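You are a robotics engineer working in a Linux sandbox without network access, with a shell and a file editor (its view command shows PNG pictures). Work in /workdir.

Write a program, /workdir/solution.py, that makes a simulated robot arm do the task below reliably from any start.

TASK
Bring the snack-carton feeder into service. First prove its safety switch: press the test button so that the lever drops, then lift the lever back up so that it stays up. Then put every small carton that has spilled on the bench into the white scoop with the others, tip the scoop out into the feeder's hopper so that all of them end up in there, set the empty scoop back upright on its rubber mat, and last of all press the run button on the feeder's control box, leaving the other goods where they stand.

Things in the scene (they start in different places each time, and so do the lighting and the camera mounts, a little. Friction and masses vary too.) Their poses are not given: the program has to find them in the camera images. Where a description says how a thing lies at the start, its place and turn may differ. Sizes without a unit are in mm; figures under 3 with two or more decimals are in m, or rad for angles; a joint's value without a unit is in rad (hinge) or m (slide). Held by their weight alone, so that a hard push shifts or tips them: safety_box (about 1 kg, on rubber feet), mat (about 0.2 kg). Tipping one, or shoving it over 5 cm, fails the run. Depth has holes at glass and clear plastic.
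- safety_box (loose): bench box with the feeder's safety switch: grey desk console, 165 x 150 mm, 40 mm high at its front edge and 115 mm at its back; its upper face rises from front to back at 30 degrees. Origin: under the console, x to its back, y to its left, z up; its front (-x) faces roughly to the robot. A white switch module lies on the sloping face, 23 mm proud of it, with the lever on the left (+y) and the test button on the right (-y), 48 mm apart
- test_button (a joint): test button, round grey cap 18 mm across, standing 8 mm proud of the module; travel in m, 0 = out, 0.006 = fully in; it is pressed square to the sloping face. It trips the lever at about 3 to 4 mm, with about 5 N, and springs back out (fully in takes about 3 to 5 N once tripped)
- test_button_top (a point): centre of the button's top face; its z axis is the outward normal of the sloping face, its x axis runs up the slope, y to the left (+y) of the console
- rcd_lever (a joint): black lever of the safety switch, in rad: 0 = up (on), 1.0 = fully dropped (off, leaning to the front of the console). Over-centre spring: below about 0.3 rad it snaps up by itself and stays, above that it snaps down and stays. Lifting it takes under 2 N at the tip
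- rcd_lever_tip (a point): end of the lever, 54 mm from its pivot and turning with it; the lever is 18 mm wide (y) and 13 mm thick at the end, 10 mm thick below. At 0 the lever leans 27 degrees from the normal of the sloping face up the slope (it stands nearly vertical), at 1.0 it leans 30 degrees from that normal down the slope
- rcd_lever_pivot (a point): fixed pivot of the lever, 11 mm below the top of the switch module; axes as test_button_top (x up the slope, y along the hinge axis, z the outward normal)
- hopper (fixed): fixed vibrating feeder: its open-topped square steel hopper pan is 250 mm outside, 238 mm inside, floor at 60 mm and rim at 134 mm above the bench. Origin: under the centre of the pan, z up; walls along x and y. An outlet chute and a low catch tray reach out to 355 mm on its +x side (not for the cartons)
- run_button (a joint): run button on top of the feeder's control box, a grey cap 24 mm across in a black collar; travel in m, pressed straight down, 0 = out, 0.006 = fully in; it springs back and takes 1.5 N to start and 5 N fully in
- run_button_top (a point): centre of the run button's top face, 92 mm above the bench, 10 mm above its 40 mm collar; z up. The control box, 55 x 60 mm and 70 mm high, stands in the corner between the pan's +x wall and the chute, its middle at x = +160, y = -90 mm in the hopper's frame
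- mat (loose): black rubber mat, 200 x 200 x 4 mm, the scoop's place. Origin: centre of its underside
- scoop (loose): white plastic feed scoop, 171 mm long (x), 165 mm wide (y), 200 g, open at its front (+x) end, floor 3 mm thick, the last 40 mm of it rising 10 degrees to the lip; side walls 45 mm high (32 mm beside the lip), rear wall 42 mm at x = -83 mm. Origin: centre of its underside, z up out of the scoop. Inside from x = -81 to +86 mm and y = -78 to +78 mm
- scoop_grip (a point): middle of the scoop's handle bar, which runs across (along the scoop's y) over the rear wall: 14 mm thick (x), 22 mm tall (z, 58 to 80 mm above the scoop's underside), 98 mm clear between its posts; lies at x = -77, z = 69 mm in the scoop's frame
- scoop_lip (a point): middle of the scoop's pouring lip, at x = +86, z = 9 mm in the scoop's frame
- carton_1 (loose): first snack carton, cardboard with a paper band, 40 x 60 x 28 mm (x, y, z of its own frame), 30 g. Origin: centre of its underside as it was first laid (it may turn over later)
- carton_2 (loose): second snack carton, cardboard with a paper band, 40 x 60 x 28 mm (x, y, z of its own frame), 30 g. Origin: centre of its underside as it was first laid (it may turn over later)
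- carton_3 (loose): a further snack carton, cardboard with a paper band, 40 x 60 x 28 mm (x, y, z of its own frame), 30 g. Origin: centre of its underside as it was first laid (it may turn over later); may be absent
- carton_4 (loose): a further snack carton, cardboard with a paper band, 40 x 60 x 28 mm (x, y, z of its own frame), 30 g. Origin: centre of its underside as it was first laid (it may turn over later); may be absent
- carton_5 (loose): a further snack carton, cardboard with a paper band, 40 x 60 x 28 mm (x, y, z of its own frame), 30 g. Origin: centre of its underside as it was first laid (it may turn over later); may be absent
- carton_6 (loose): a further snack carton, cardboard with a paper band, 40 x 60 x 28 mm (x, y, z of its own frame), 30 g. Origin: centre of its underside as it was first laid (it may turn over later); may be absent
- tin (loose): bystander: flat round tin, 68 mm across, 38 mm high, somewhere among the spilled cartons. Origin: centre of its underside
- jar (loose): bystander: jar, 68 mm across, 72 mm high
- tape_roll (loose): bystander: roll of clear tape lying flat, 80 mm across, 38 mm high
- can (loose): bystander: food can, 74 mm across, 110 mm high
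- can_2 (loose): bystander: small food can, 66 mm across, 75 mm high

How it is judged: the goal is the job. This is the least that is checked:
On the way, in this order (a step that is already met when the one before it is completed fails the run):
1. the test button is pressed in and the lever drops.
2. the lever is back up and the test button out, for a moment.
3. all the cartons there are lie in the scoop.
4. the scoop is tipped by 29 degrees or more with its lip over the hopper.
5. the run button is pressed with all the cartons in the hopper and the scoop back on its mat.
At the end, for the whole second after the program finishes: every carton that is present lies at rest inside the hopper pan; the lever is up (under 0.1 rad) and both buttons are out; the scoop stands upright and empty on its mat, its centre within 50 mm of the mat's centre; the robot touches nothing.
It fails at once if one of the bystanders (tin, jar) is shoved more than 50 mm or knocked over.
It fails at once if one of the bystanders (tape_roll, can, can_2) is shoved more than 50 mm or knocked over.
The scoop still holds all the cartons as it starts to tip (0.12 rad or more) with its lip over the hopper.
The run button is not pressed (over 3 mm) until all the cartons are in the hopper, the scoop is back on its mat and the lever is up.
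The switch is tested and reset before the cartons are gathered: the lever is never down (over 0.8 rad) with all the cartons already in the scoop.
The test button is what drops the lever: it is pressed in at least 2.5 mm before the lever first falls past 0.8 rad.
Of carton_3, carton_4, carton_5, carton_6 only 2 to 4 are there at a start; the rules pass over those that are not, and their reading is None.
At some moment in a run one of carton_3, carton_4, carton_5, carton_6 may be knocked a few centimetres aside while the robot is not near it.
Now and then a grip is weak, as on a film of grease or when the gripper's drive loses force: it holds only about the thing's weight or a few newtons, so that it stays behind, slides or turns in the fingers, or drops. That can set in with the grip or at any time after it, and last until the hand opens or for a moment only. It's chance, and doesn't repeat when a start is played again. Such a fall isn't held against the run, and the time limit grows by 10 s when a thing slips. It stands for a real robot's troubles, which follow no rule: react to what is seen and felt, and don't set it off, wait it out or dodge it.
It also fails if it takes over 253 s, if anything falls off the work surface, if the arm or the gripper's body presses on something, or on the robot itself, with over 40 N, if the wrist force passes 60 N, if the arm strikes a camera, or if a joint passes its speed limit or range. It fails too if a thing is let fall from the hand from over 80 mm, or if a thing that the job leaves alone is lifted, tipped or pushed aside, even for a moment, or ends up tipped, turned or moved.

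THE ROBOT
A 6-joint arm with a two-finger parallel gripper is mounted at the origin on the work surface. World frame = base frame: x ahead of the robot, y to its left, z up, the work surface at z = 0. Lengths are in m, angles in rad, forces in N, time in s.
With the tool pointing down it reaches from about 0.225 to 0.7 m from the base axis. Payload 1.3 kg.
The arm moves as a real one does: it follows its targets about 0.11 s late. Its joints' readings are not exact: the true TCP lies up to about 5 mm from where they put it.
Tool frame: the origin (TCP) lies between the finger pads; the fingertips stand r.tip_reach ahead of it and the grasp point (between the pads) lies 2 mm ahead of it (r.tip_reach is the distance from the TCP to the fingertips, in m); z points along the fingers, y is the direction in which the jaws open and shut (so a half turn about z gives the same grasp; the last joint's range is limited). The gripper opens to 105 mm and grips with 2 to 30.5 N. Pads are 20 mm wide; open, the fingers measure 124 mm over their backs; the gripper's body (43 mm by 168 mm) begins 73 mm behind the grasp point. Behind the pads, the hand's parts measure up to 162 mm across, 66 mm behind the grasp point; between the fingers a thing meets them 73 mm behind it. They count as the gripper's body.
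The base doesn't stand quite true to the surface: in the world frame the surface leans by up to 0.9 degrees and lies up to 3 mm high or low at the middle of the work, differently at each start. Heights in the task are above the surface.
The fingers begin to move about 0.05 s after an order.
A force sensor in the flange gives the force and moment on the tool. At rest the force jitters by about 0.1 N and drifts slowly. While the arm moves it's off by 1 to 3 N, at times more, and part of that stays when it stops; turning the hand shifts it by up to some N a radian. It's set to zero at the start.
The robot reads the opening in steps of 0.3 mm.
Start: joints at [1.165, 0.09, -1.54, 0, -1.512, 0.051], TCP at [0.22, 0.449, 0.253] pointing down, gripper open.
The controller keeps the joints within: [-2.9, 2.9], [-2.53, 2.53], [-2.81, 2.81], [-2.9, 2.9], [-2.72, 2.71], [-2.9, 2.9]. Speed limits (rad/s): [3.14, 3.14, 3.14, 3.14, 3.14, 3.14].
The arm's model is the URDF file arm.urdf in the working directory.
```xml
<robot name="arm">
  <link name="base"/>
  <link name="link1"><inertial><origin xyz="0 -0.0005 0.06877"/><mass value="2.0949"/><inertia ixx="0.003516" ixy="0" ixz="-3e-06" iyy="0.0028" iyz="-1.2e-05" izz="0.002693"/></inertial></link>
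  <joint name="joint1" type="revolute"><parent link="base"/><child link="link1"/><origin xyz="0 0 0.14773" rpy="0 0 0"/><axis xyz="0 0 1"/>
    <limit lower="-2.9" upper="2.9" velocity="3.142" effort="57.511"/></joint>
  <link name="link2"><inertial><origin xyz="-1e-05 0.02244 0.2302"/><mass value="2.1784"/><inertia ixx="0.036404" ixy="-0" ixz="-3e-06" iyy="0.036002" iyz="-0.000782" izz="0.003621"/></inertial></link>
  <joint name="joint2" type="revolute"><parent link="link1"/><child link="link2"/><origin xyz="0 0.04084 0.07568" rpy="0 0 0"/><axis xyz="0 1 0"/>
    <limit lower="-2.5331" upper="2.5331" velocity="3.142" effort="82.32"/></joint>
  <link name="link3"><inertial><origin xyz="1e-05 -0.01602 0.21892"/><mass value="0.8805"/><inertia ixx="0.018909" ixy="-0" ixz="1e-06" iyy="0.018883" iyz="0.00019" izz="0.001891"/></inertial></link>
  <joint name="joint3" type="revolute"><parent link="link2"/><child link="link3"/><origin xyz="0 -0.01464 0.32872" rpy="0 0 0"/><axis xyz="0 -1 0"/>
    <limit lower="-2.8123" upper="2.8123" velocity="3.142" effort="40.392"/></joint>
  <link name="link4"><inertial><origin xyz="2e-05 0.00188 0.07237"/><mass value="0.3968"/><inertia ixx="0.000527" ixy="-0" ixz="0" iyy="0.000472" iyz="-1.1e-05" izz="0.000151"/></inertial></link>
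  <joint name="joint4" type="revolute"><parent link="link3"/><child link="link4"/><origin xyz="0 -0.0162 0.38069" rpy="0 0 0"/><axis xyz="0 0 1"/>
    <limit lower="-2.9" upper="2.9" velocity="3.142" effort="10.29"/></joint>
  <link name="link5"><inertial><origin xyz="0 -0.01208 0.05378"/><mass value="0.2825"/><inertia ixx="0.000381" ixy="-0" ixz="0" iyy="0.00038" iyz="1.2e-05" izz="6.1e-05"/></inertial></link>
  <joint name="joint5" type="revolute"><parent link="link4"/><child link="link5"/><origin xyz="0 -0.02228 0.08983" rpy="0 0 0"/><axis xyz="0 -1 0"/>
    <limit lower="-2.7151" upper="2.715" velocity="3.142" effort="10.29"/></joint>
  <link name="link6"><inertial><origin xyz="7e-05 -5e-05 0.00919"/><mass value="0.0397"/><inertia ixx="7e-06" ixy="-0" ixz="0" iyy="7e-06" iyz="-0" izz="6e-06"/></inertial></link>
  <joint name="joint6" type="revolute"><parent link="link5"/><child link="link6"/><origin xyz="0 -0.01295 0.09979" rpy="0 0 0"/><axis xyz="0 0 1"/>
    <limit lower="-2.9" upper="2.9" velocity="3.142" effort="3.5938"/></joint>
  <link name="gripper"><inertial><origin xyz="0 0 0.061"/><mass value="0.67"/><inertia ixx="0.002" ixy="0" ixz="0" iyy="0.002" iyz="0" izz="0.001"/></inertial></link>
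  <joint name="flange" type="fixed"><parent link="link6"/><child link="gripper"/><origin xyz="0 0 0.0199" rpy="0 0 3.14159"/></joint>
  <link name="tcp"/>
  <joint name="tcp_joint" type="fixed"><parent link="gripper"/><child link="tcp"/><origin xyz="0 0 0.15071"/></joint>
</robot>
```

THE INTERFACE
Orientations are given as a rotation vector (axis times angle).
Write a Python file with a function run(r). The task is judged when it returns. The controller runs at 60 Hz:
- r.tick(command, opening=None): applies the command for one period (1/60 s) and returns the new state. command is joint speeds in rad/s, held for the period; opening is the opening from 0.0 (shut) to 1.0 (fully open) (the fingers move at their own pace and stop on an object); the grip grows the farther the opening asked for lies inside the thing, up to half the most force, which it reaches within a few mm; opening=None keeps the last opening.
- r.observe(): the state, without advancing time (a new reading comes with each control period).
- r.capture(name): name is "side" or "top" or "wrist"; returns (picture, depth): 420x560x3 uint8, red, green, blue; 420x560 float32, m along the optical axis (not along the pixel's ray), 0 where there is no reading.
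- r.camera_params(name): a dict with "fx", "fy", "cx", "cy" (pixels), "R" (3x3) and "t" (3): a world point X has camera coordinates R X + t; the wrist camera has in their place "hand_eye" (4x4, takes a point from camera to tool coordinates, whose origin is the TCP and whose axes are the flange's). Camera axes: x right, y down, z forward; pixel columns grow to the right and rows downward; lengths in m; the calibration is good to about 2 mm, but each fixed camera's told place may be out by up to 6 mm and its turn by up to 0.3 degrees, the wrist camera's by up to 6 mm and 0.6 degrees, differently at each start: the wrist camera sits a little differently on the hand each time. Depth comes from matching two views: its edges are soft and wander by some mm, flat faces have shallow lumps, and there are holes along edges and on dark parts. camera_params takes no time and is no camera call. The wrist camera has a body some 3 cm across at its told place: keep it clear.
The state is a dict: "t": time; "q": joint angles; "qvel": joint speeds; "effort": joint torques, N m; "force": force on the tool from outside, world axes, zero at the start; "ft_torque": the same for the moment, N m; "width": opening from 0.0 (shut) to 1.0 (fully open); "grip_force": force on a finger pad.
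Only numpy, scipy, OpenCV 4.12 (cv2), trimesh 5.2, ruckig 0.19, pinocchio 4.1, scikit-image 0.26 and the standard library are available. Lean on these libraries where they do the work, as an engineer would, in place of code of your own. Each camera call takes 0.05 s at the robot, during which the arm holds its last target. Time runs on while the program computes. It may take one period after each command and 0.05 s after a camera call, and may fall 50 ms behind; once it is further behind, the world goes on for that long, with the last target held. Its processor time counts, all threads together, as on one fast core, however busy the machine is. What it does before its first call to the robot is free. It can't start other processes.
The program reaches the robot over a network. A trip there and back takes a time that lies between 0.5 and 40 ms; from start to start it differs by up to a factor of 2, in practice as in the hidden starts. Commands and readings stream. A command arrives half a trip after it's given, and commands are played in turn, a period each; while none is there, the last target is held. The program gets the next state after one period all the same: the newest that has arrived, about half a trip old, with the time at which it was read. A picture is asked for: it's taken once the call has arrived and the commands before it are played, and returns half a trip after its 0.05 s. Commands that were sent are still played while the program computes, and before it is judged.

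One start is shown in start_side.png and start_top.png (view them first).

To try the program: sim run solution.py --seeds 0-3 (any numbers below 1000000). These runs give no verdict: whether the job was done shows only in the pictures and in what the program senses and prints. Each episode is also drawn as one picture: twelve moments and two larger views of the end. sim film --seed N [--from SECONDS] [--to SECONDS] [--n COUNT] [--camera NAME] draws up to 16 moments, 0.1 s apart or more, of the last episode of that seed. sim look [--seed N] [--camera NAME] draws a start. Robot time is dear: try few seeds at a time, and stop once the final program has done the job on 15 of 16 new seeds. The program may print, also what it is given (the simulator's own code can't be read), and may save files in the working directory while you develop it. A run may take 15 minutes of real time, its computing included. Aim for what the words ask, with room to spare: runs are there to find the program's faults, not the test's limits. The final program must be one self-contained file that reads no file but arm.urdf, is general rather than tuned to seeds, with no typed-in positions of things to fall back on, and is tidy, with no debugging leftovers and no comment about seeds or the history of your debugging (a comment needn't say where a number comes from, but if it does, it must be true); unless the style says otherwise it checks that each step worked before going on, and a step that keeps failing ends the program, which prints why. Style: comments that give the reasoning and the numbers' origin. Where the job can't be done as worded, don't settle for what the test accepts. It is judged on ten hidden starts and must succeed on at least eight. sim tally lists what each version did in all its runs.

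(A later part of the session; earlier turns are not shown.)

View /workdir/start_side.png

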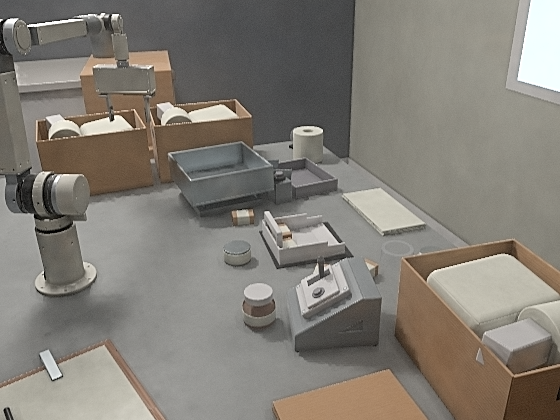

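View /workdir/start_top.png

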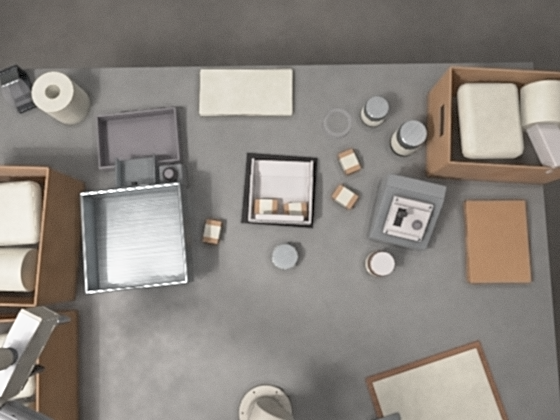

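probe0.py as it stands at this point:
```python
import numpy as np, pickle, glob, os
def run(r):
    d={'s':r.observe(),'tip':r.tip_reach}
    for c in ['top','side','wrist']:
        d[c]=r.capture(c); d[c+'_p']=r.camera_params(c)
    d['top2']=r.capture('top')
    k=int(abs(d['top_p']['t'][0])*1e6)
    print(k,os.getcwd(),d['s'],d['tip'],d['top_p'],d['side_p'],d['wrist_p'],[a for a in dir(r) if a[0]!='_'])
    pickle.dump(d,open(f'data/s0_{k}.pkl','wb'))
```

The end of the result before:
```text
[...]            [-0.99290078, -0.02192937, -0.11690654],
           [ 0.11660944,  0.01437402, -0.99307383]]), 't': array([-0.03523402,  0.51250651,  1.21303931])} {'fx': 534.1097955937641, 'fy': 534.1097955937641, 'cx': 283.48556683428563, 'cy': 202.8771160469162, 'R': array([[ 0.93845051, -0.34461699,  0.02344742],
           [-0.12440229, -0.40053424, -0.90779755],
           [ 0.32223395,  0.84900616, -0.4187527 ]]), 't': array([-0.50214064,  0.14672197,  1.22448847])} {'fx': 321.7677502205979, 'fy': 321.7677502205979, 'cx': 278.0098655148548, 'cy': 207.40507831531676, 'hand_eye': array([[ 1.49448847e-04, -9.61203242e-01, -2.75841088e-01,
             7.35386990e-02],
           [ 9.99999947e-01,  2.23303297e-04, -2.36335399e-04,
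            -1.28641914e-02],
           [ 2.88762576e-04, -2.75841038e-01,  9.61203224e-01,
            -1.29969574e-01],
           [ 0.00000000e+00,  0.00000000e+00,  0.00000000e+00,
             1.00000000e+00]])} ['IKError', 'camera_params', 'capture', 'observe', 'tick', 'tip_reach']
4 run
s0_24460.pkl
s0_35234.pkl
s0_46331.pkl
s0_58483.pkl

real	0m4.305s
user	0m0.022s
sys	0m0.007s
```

```bash
cd /workdir; cat > v0.py <<'E'
import pickle,numpy as np,cv2,sys
def cloud(dep,p):
    v,u=np.mgrid[:420,:560]
    P=np.stack([(u-p['cx'])/p['fx']*dep,(v-p['cy'])/p['fy']*dep,dep],-1)
    return (P-p['t'])@p['R']
d=pickle.load(open('data/s0_46331.pkl','rb'))
o=[]
for c in ['top','side']:
    im,dep=d[c]; X=cloud(dep,d[c+'_p'])
    h=cv2.applyColorMap(np.clip((X[...,2]+.01)/.16*255,0,255).astype('u1'),cv2.COLORMAP_TURBO);h[dep==0]=0
    o.append(np.hstack([im[...,::-1],h]))
    if c=='top':
        for n,(u,v) in dict(hop=(135,238),scoop=(280,185),box=(408,212),can=(376,108),jar=(380,263),car=(212,231),cloth=(245,115),book=(467,240),crate=(432,175),run=(168,173),crate2=(78,240),clip=(368,378)).items(): print(n,X[v,u])
        print(X[300:340,200:330,2].std(), (dep-d['top2'][1])[300:340,200:330].std())
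cv2.imwrite('m.png',cv2.resize(np.vstack(o),None,fx=1.6,fy=1.6))
import pinocchio as pin
m=pin.buildModelFromUrdf('arm.urdf');da=m.createData();pin.framesForwardKinematics(m,da,d['s']['q']);print(da.oMf[m.getFrameId('tcp')])
E
python v0.py
```

View /workdir/m.png

```text
hop [0.45983238 0.32563995 0.06812923]
scoop [ 0.60352544 -0.0454313   0.01671717]
box [ 0.51875188 -0.3684257   0.08783219]
can [ 0.82111775 -0.3141535   0.00455813]
jar [ 0.39235477 -0.310553    0.00459034]
car [0.48090621 0.13795455 0.01056756]
cloth [0.80473606 0.05089129 0.00359185]
book [ 0.45170829 -0.54455369  0.00705721]
crate [ 0.62392474 -0.45084299  0.0343656 ]
run [0.64033486 0.25987425 0.01123775]
crate2 [0.4559254  0.47203424 0.06692539]
clip [ 0.09574647 -0.27058576 -0.00216794]
0.08572488011786294 0.12123447
  R =
    0.440171     0.897914 -0.000367532
    0.897914    -0.440171 -0.000552838
-0.000658178 -8.66687e-05           -1
  p = 0.220048  0.44896 0.252176
```

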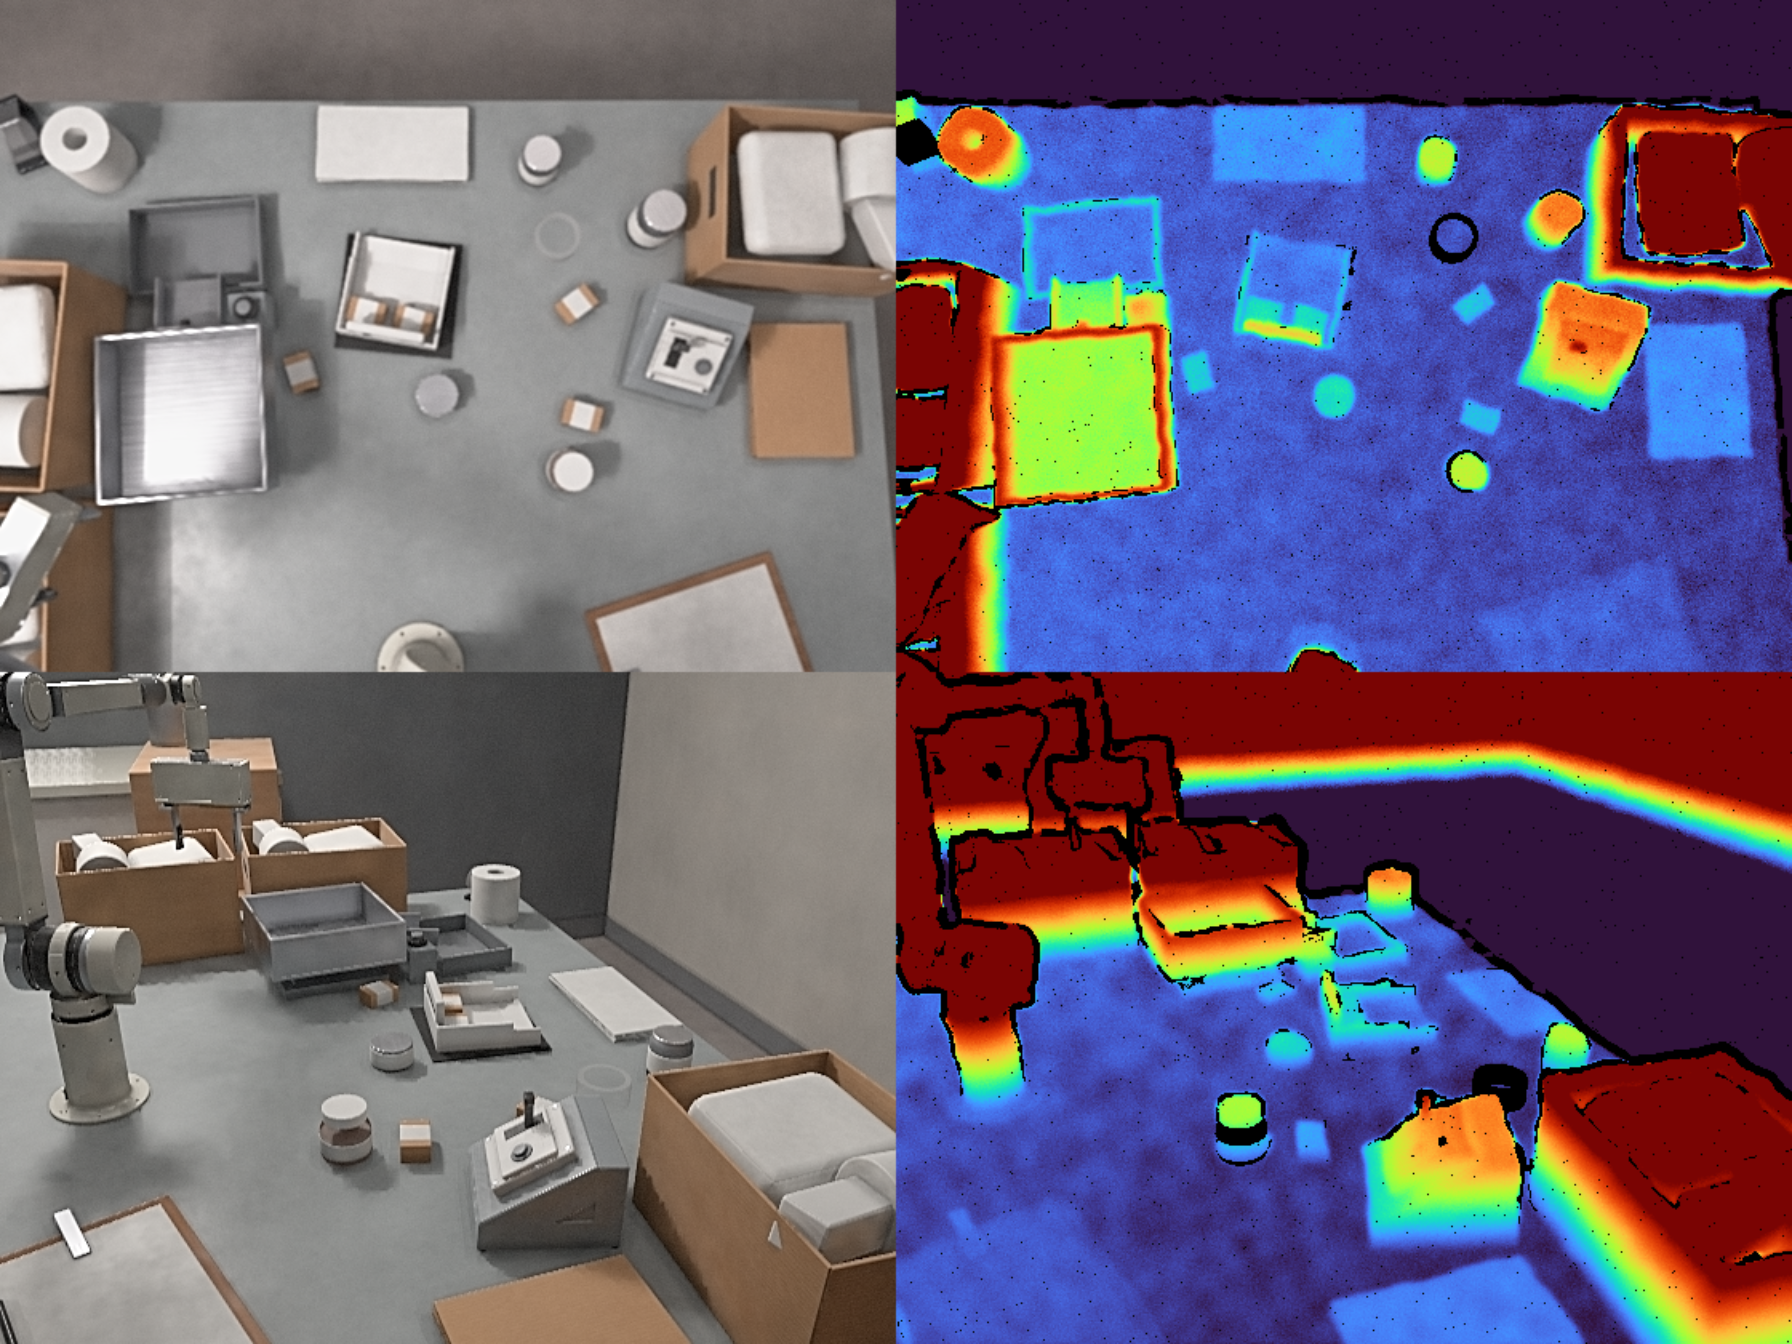

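```bash
cd /workdir; rm data/*; sed -i 's/^    print(k,.*/    print(k)/' probe0.py; sim run probe0.py --seeds 0-19 > o.txt; python - <<'E'
import re,os
t=open('o.txt').read()
for s,k in re.findall(r'seed (\d+):.*?printed:\s+(\d+)',t,re.S): os.rename(f'data/s0_{k}.pkl',f'data/start{s}.pkl')
import pickle,cv2,numpy as np
D=[pickle.load(open(f'data/start{s}.pkl','rb')) for s in range(20)]
I=[d['top'][0][60:340,50:500,::-1] for d in D]
cv2.imwrite('m.png',np.vstack([np.hstack(I[i:i+4]) for i in range(0,20,4)]))
o=[]
for d in D[:4]:
    im,dep=d['wrist'];p=d['wrist_p'];H=np.linalg.inv(p['hand_eye'])
    h=cv2.applyColorMap(np.clip((dep-.08)/.12*255,0,255).astype('u1'),cv2.COLORMAP_TURBO);h[dep==0]=0
    row=[]
    for J in (np.clip(im[...,::-1]*1.5,0,255).astype('u1'),h):
        J=cv2.resize(J,None,fx=4,fy=4,interpolation=0)
        for x in(-.01,.01):
            for y in(-.0525,.0525):
              for z in (.014,-.01):
                c=H@[x,y,z,1];cv2.circle(J,(int((c[0]/c[2]*p['fx']+p['cx']+.5)*4),int((c[1]/c[2]*p['fy']+p['cy']+.5)*4)),3,(0,0,255),-1)
        row+=[J[960:1440,400:840],J[960:1440,1520:1960]]
    o.append(np.hstack(row))
cv2.imwrite('m2.png',np.vstack(o))
E
```

View /workdir/m.png

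View /workdir/m2.png

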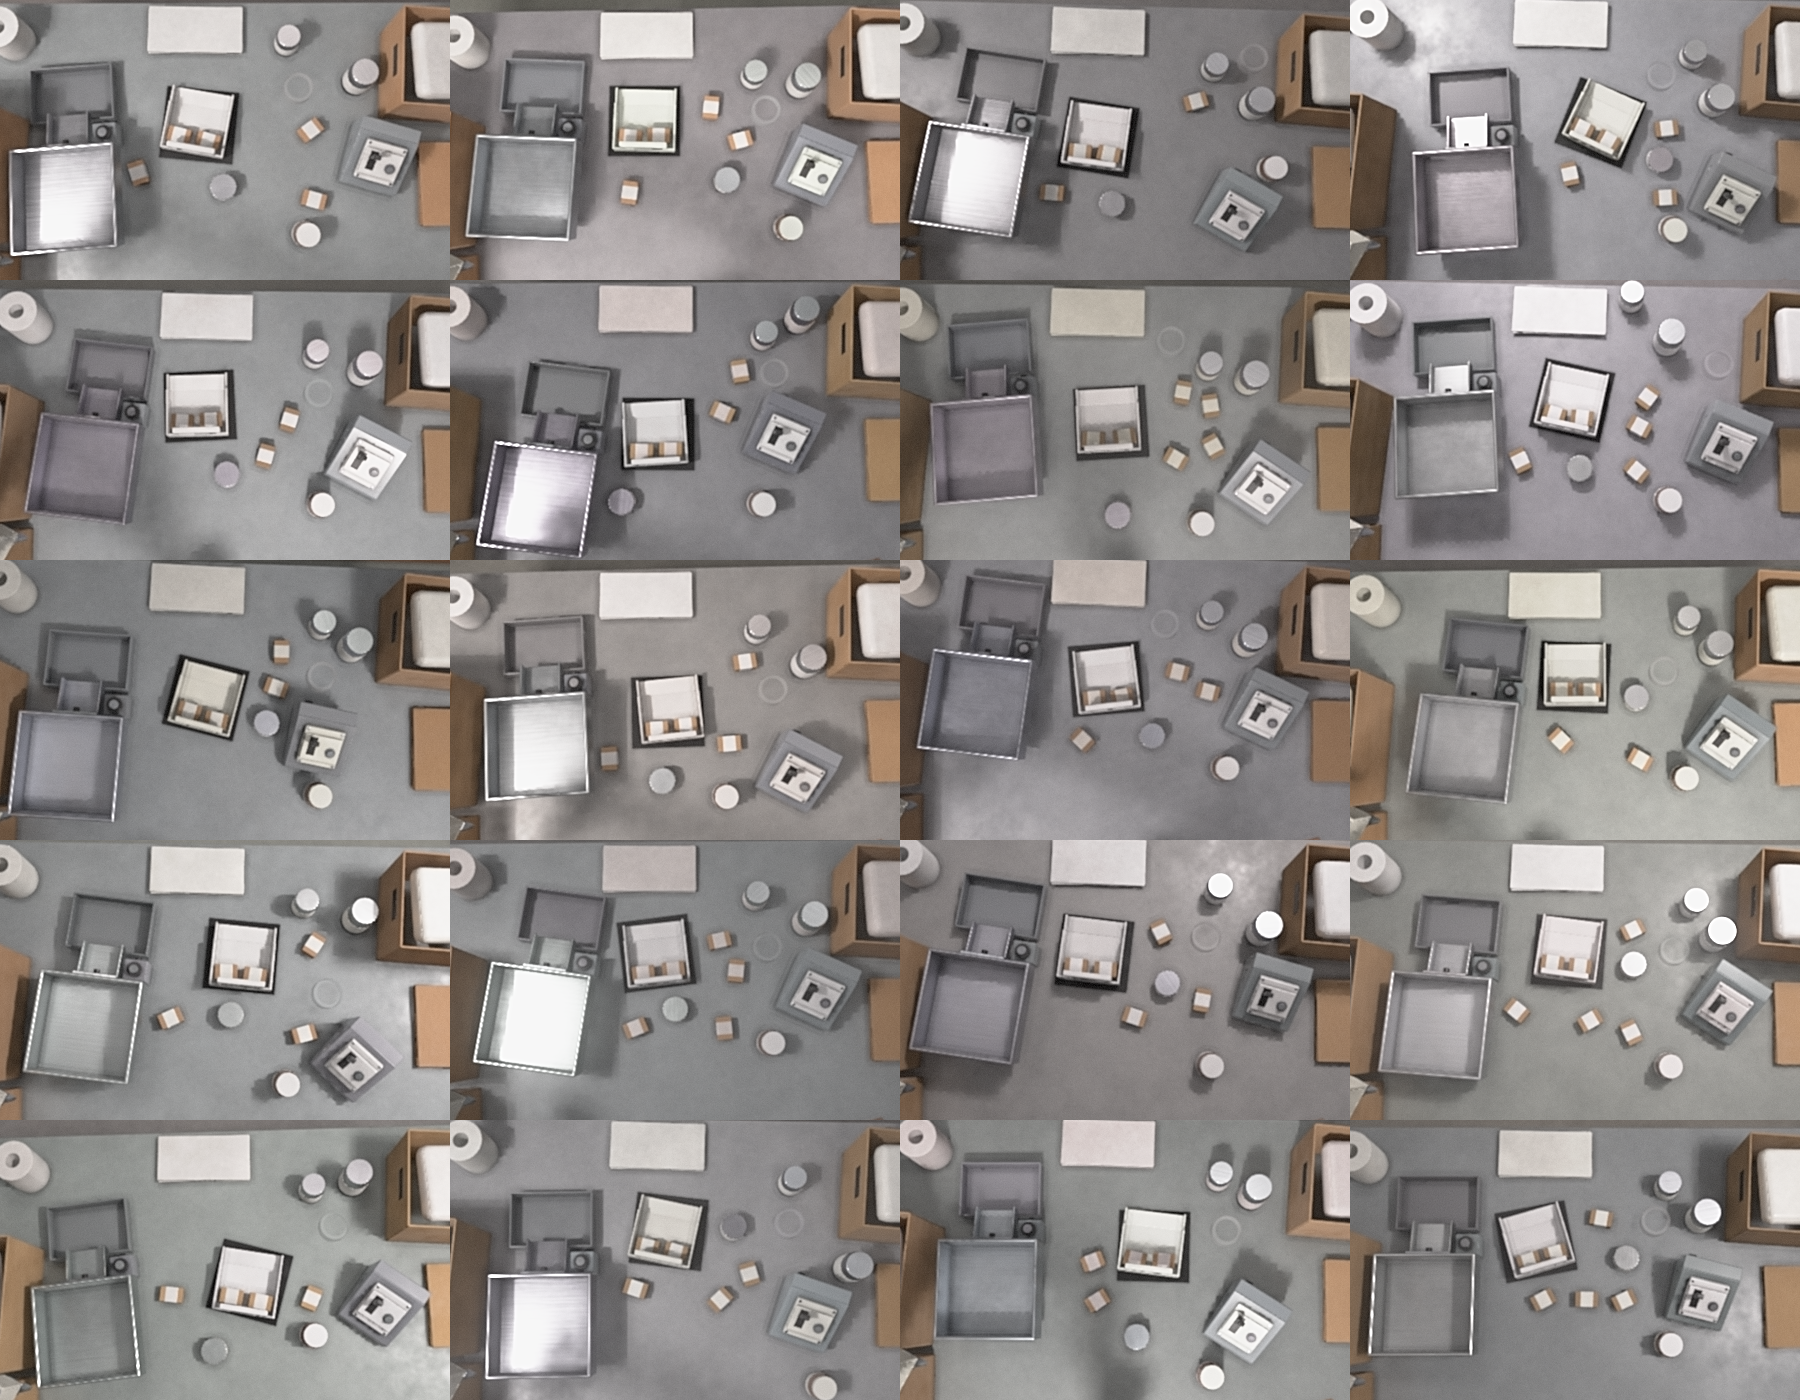

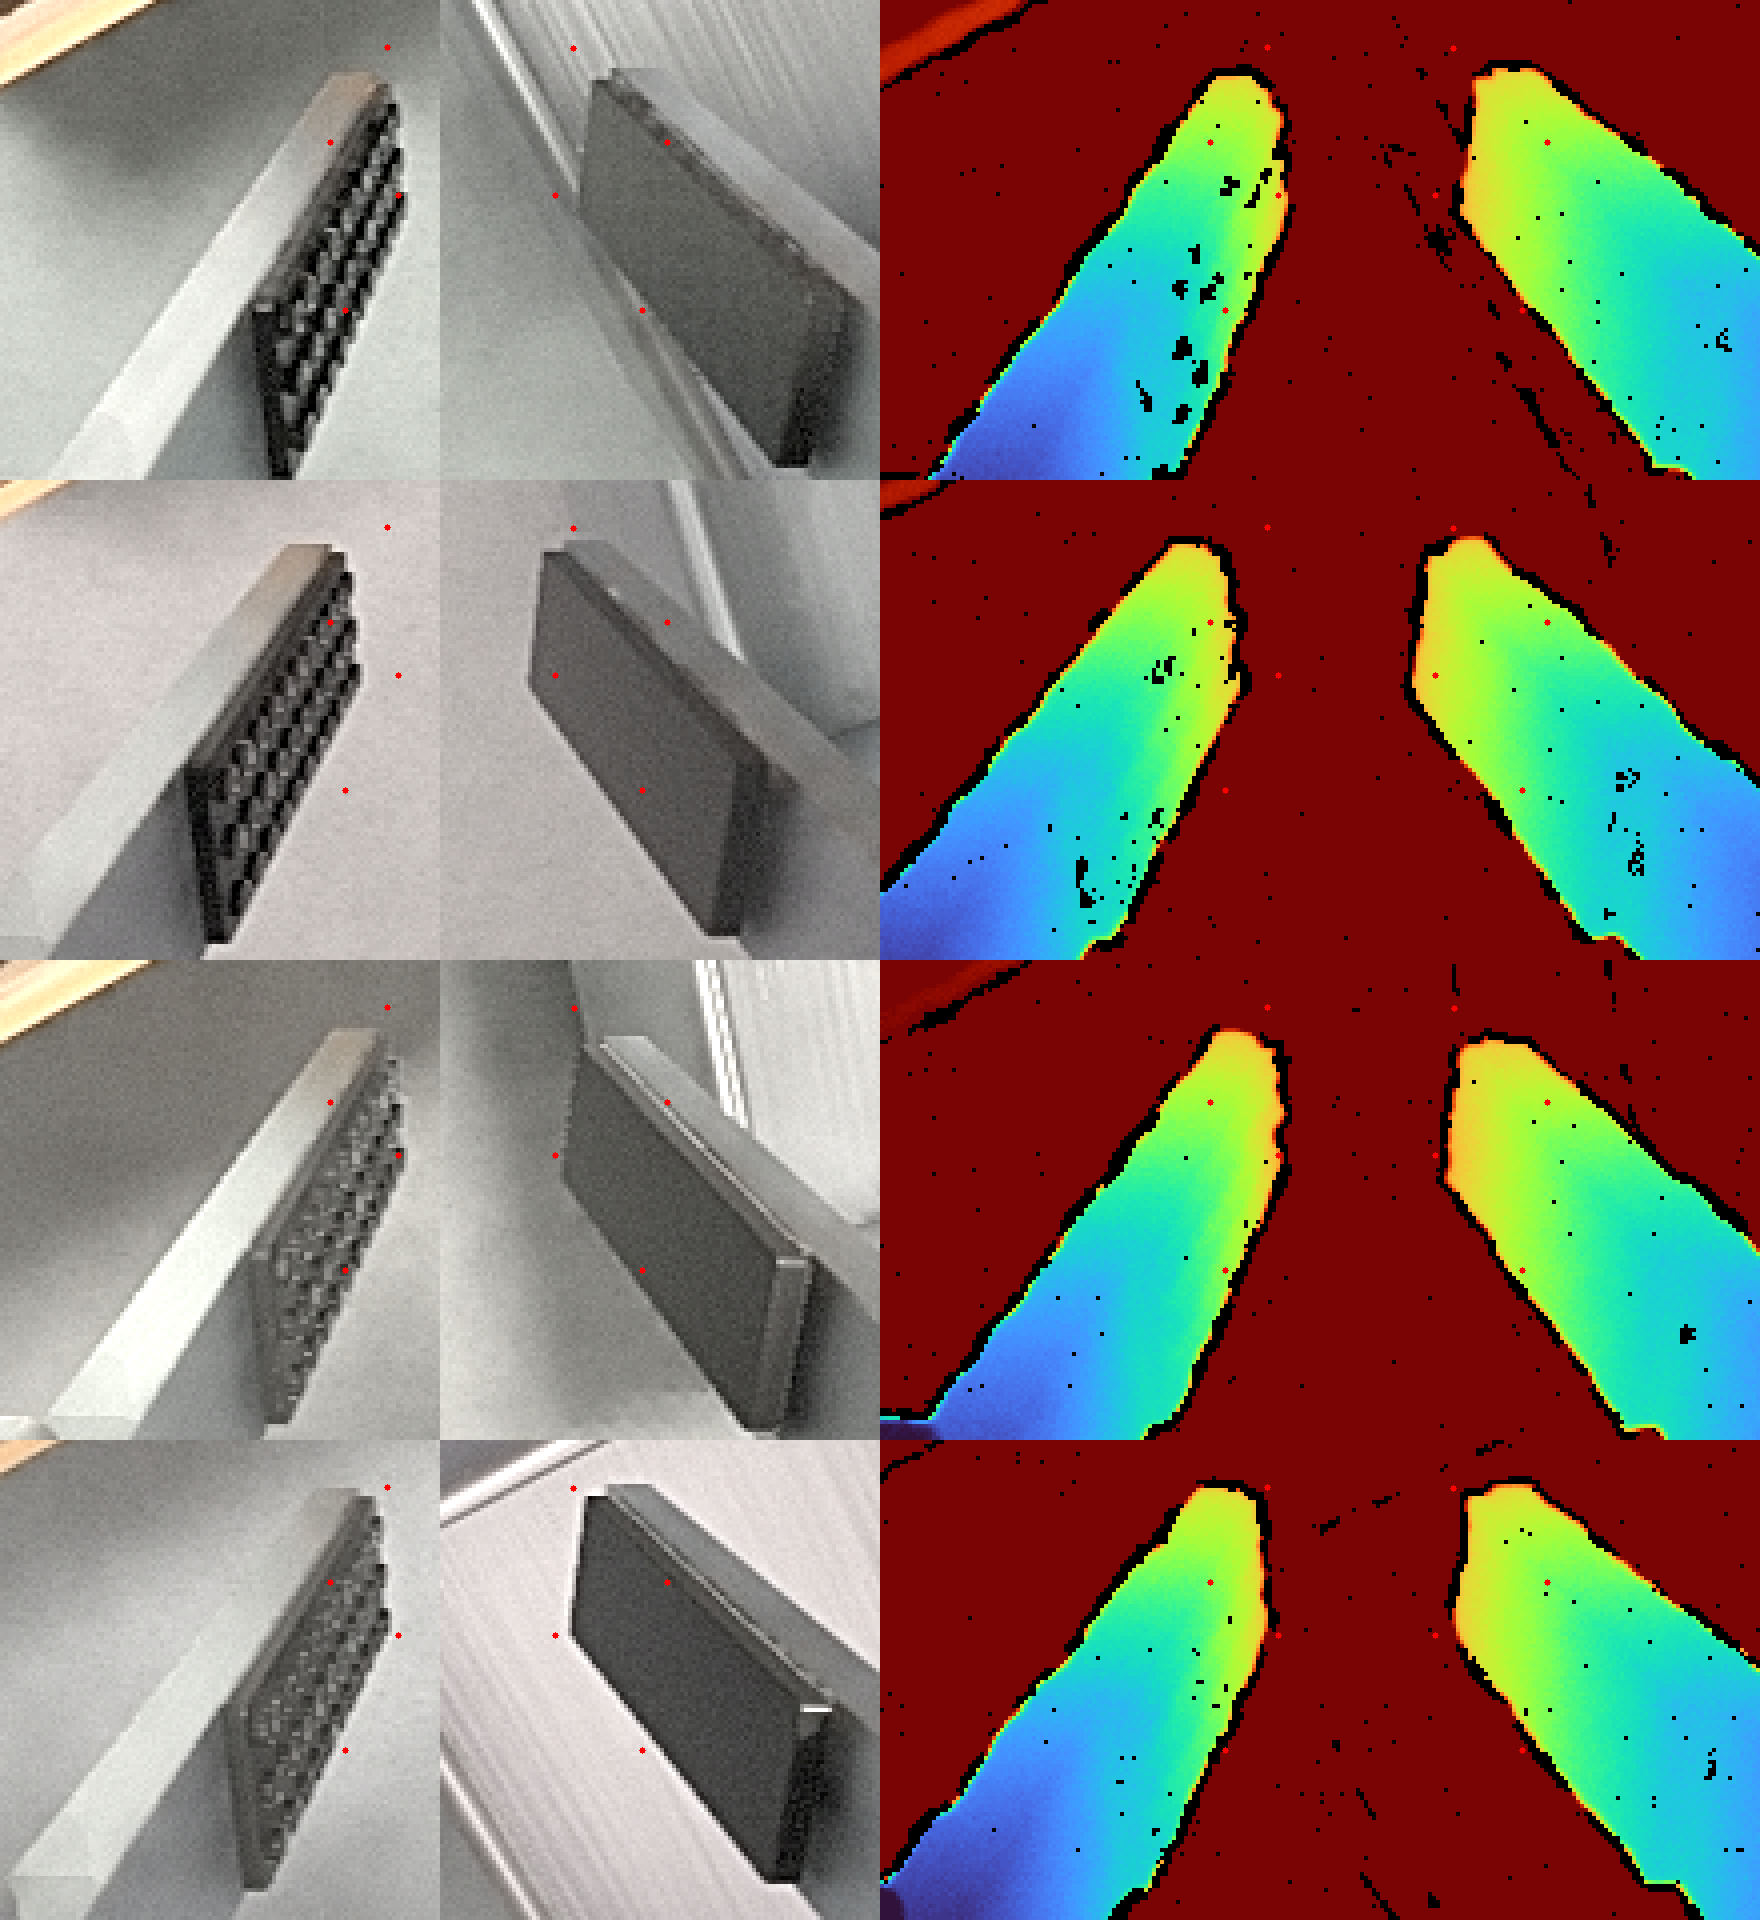

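```bash
cd /workdir; cat > v1.py <<'E'
import pickle,cv2,numpy as np
np.set_printoptions(precision=1,suppress=True,linewidth=200)
D=[pickle.load(open(f'data/start{s}.pkl','rb')) for s in range(20)]
R=[];o=[]
for d in D:
    im,dep=d['wrist'];p=d['wrist_p'];H=p['hand_eye']
    v,u=np.mgrid[:420,:560]
    P=np.stack([(u-p['cx'])/p['fx']*dep,(v-p['cy'])/p['fy']*dep,dep],-1)@H[:3,:3].T+H[:3,3]
    m=cv2.erode(((dep>0)&(dep<.18)).astype('u1'),np.ones((3,3)))>0
    Q=P[m]*1000
    r=[]
    for s in(-1,1):
        F=Q[(Q[:,1]*s>35)&(Q[:,2]>-40)&(abs(Q[:,0])<25)]
        zt=np.percentile(F[:,2],98)
        F=F[F[:,2]>zt-35]
        r+=[zt,*np.percentile(F[:,0],[3,50,97]),*np.percentile(F[:,1],[5,50,95])]
    R.append(r)
    if len(o)<3:
        J=np.zeros((600,1500,3),'u1')
        for q in Q:
            for a,b in ((500+q[1]*5,500+q[2]*5),(1200+q[0]*5,500+q[2]*5)):
                if 0<=a<1500 and 0<=b<600:J[int(b),int(a)]=255
        J[::50,:,2]=150;J[:,::50,2]=150;J[500,:,1]=255;J[:,[500,1200],1]=255;o.append(J)
R=np.array(R);print(R);print(R.mean(0));print(R.std(0))
cv2.imwrite('m.png',np.vstack(o))
E
python v1.py
```

View /workdir/m.png

```text
[[  5.6  -7.6   7.1   8.6 -56.8 -51.3 -49.6   7.5  -8.6   4.    8.7  53.6  54.4  60.5]
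 [  6.8  -6.8   6.5   9.  -63.2 -57.1 -56.    8.1  -8.3   4.2   9.2  48.   48.8  55. ]
 [  9.4  -8.7   4.4   7.1 -58.  -52.3 -51.1   9.9 -10.9   1.1   6.3  53.   53.8  59.6]
 [  6.3  -4.3   9.2  11.5 -59.  -52.9 -51.8   7.7  -6.2   6.   11.5  52.5  53.3  59.4]
 [ 12.4  -3.6   9.6  12.1 -58.9 -52.8 -51.8  13.5  -4.8   7.   12.7  52.4  53.1  58.8]
 [ 11.4  -0.5  12.6  15.3 -57.7 -51.6 -50.6  11.4  -2.5   9.9  14.8  53.8  54.5  60.6]
 [  4.3  -5.    8.4  11.  -57.3 -51.2 -50.    5.3  -6.6   5.4  11.1  54.   54.8  60.7]
 [  7.4  -5.1   8.5  10.8 -60.5 -54.7 -53.6   7.9  -5.8   6.5  11.6  50.5  51.3  57.2]
 [  7.8  -6.    7.6   9.8 -61.5 -55.3 -54.1   7.7  -8.1   4.2   9.2  50.   50.8  57.1]
 [  6.8  -4.7   9.2  11.2 -56.5 -50.8 -49.6   7.5  -6.4   5.8  11.1  54.6  55.4  61.2]
 [ 10.   -7.9   5.    7.6 -62.7 -56.6 -55.6  11.7  -9.4   2.8   7.9  48.4  49.2  55.2]
 [  9.9  -9.2   5.4   6.7 -57.7 -52.  -50.2  10.2 -11.1   0.9   6.6  53.6  54.4  60.4]
 [  4.2  -2.3  11.5  13.5 -59.5 -53.4 -52.2   5.6  -4.4   7.6  13.   51.6  52.3  58.5]
 [  6.5  -4.6   9.1  11.4 -56.1 -50.1 -48.9   6.   -6.4   6.1  11.1  54.8  55.6  61.7]
 [  7.6  -7.1   7.1   8.8 -57.6 -51.8 -50.6   8.4  -9.    3.2   8.4  53.7  54.5  60.2]
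 [  5.7  -3.9   9.5  12.1 -64.4 -58.5 -57.2   6.1  -5.7   7.1  12.   47.   47.7  53.7]
 [  5.2  -7.4   6.6   8.6 -59.9 -53.9 -52.7   5.4  -9.1   3.5   8.1  50.9  51.6  57.9]
 [  5.3  -0.9  12.5  15.  -60.  -54.1 -53.    5.8  -3.2   8.7  14.1  51.1  51.8  58. ]
 [  4.7  -7.6   6.8   8.5 -58.1 -52.3 -50.9   5.4 -10.1   2.2   7.5  52.8  53.6  59.9]
 [  8.2  -5.6   7.5  10.4 -61.7 -55.9 -54.8   8.4  -7.9   4.7   9.3  48.8  49.6  55.9]]
[  7.3  -5.4   8.2  10.5 -59.4 -53.4 -52.2   8.   -7.2   5.1  10.2  51.8  52.5  58.6]
[2.3 2.4 2.2 2.4 2.3 2.2 2.3 2.3 2.4 2.4 2.4 2.3 2.3 2.2]
```

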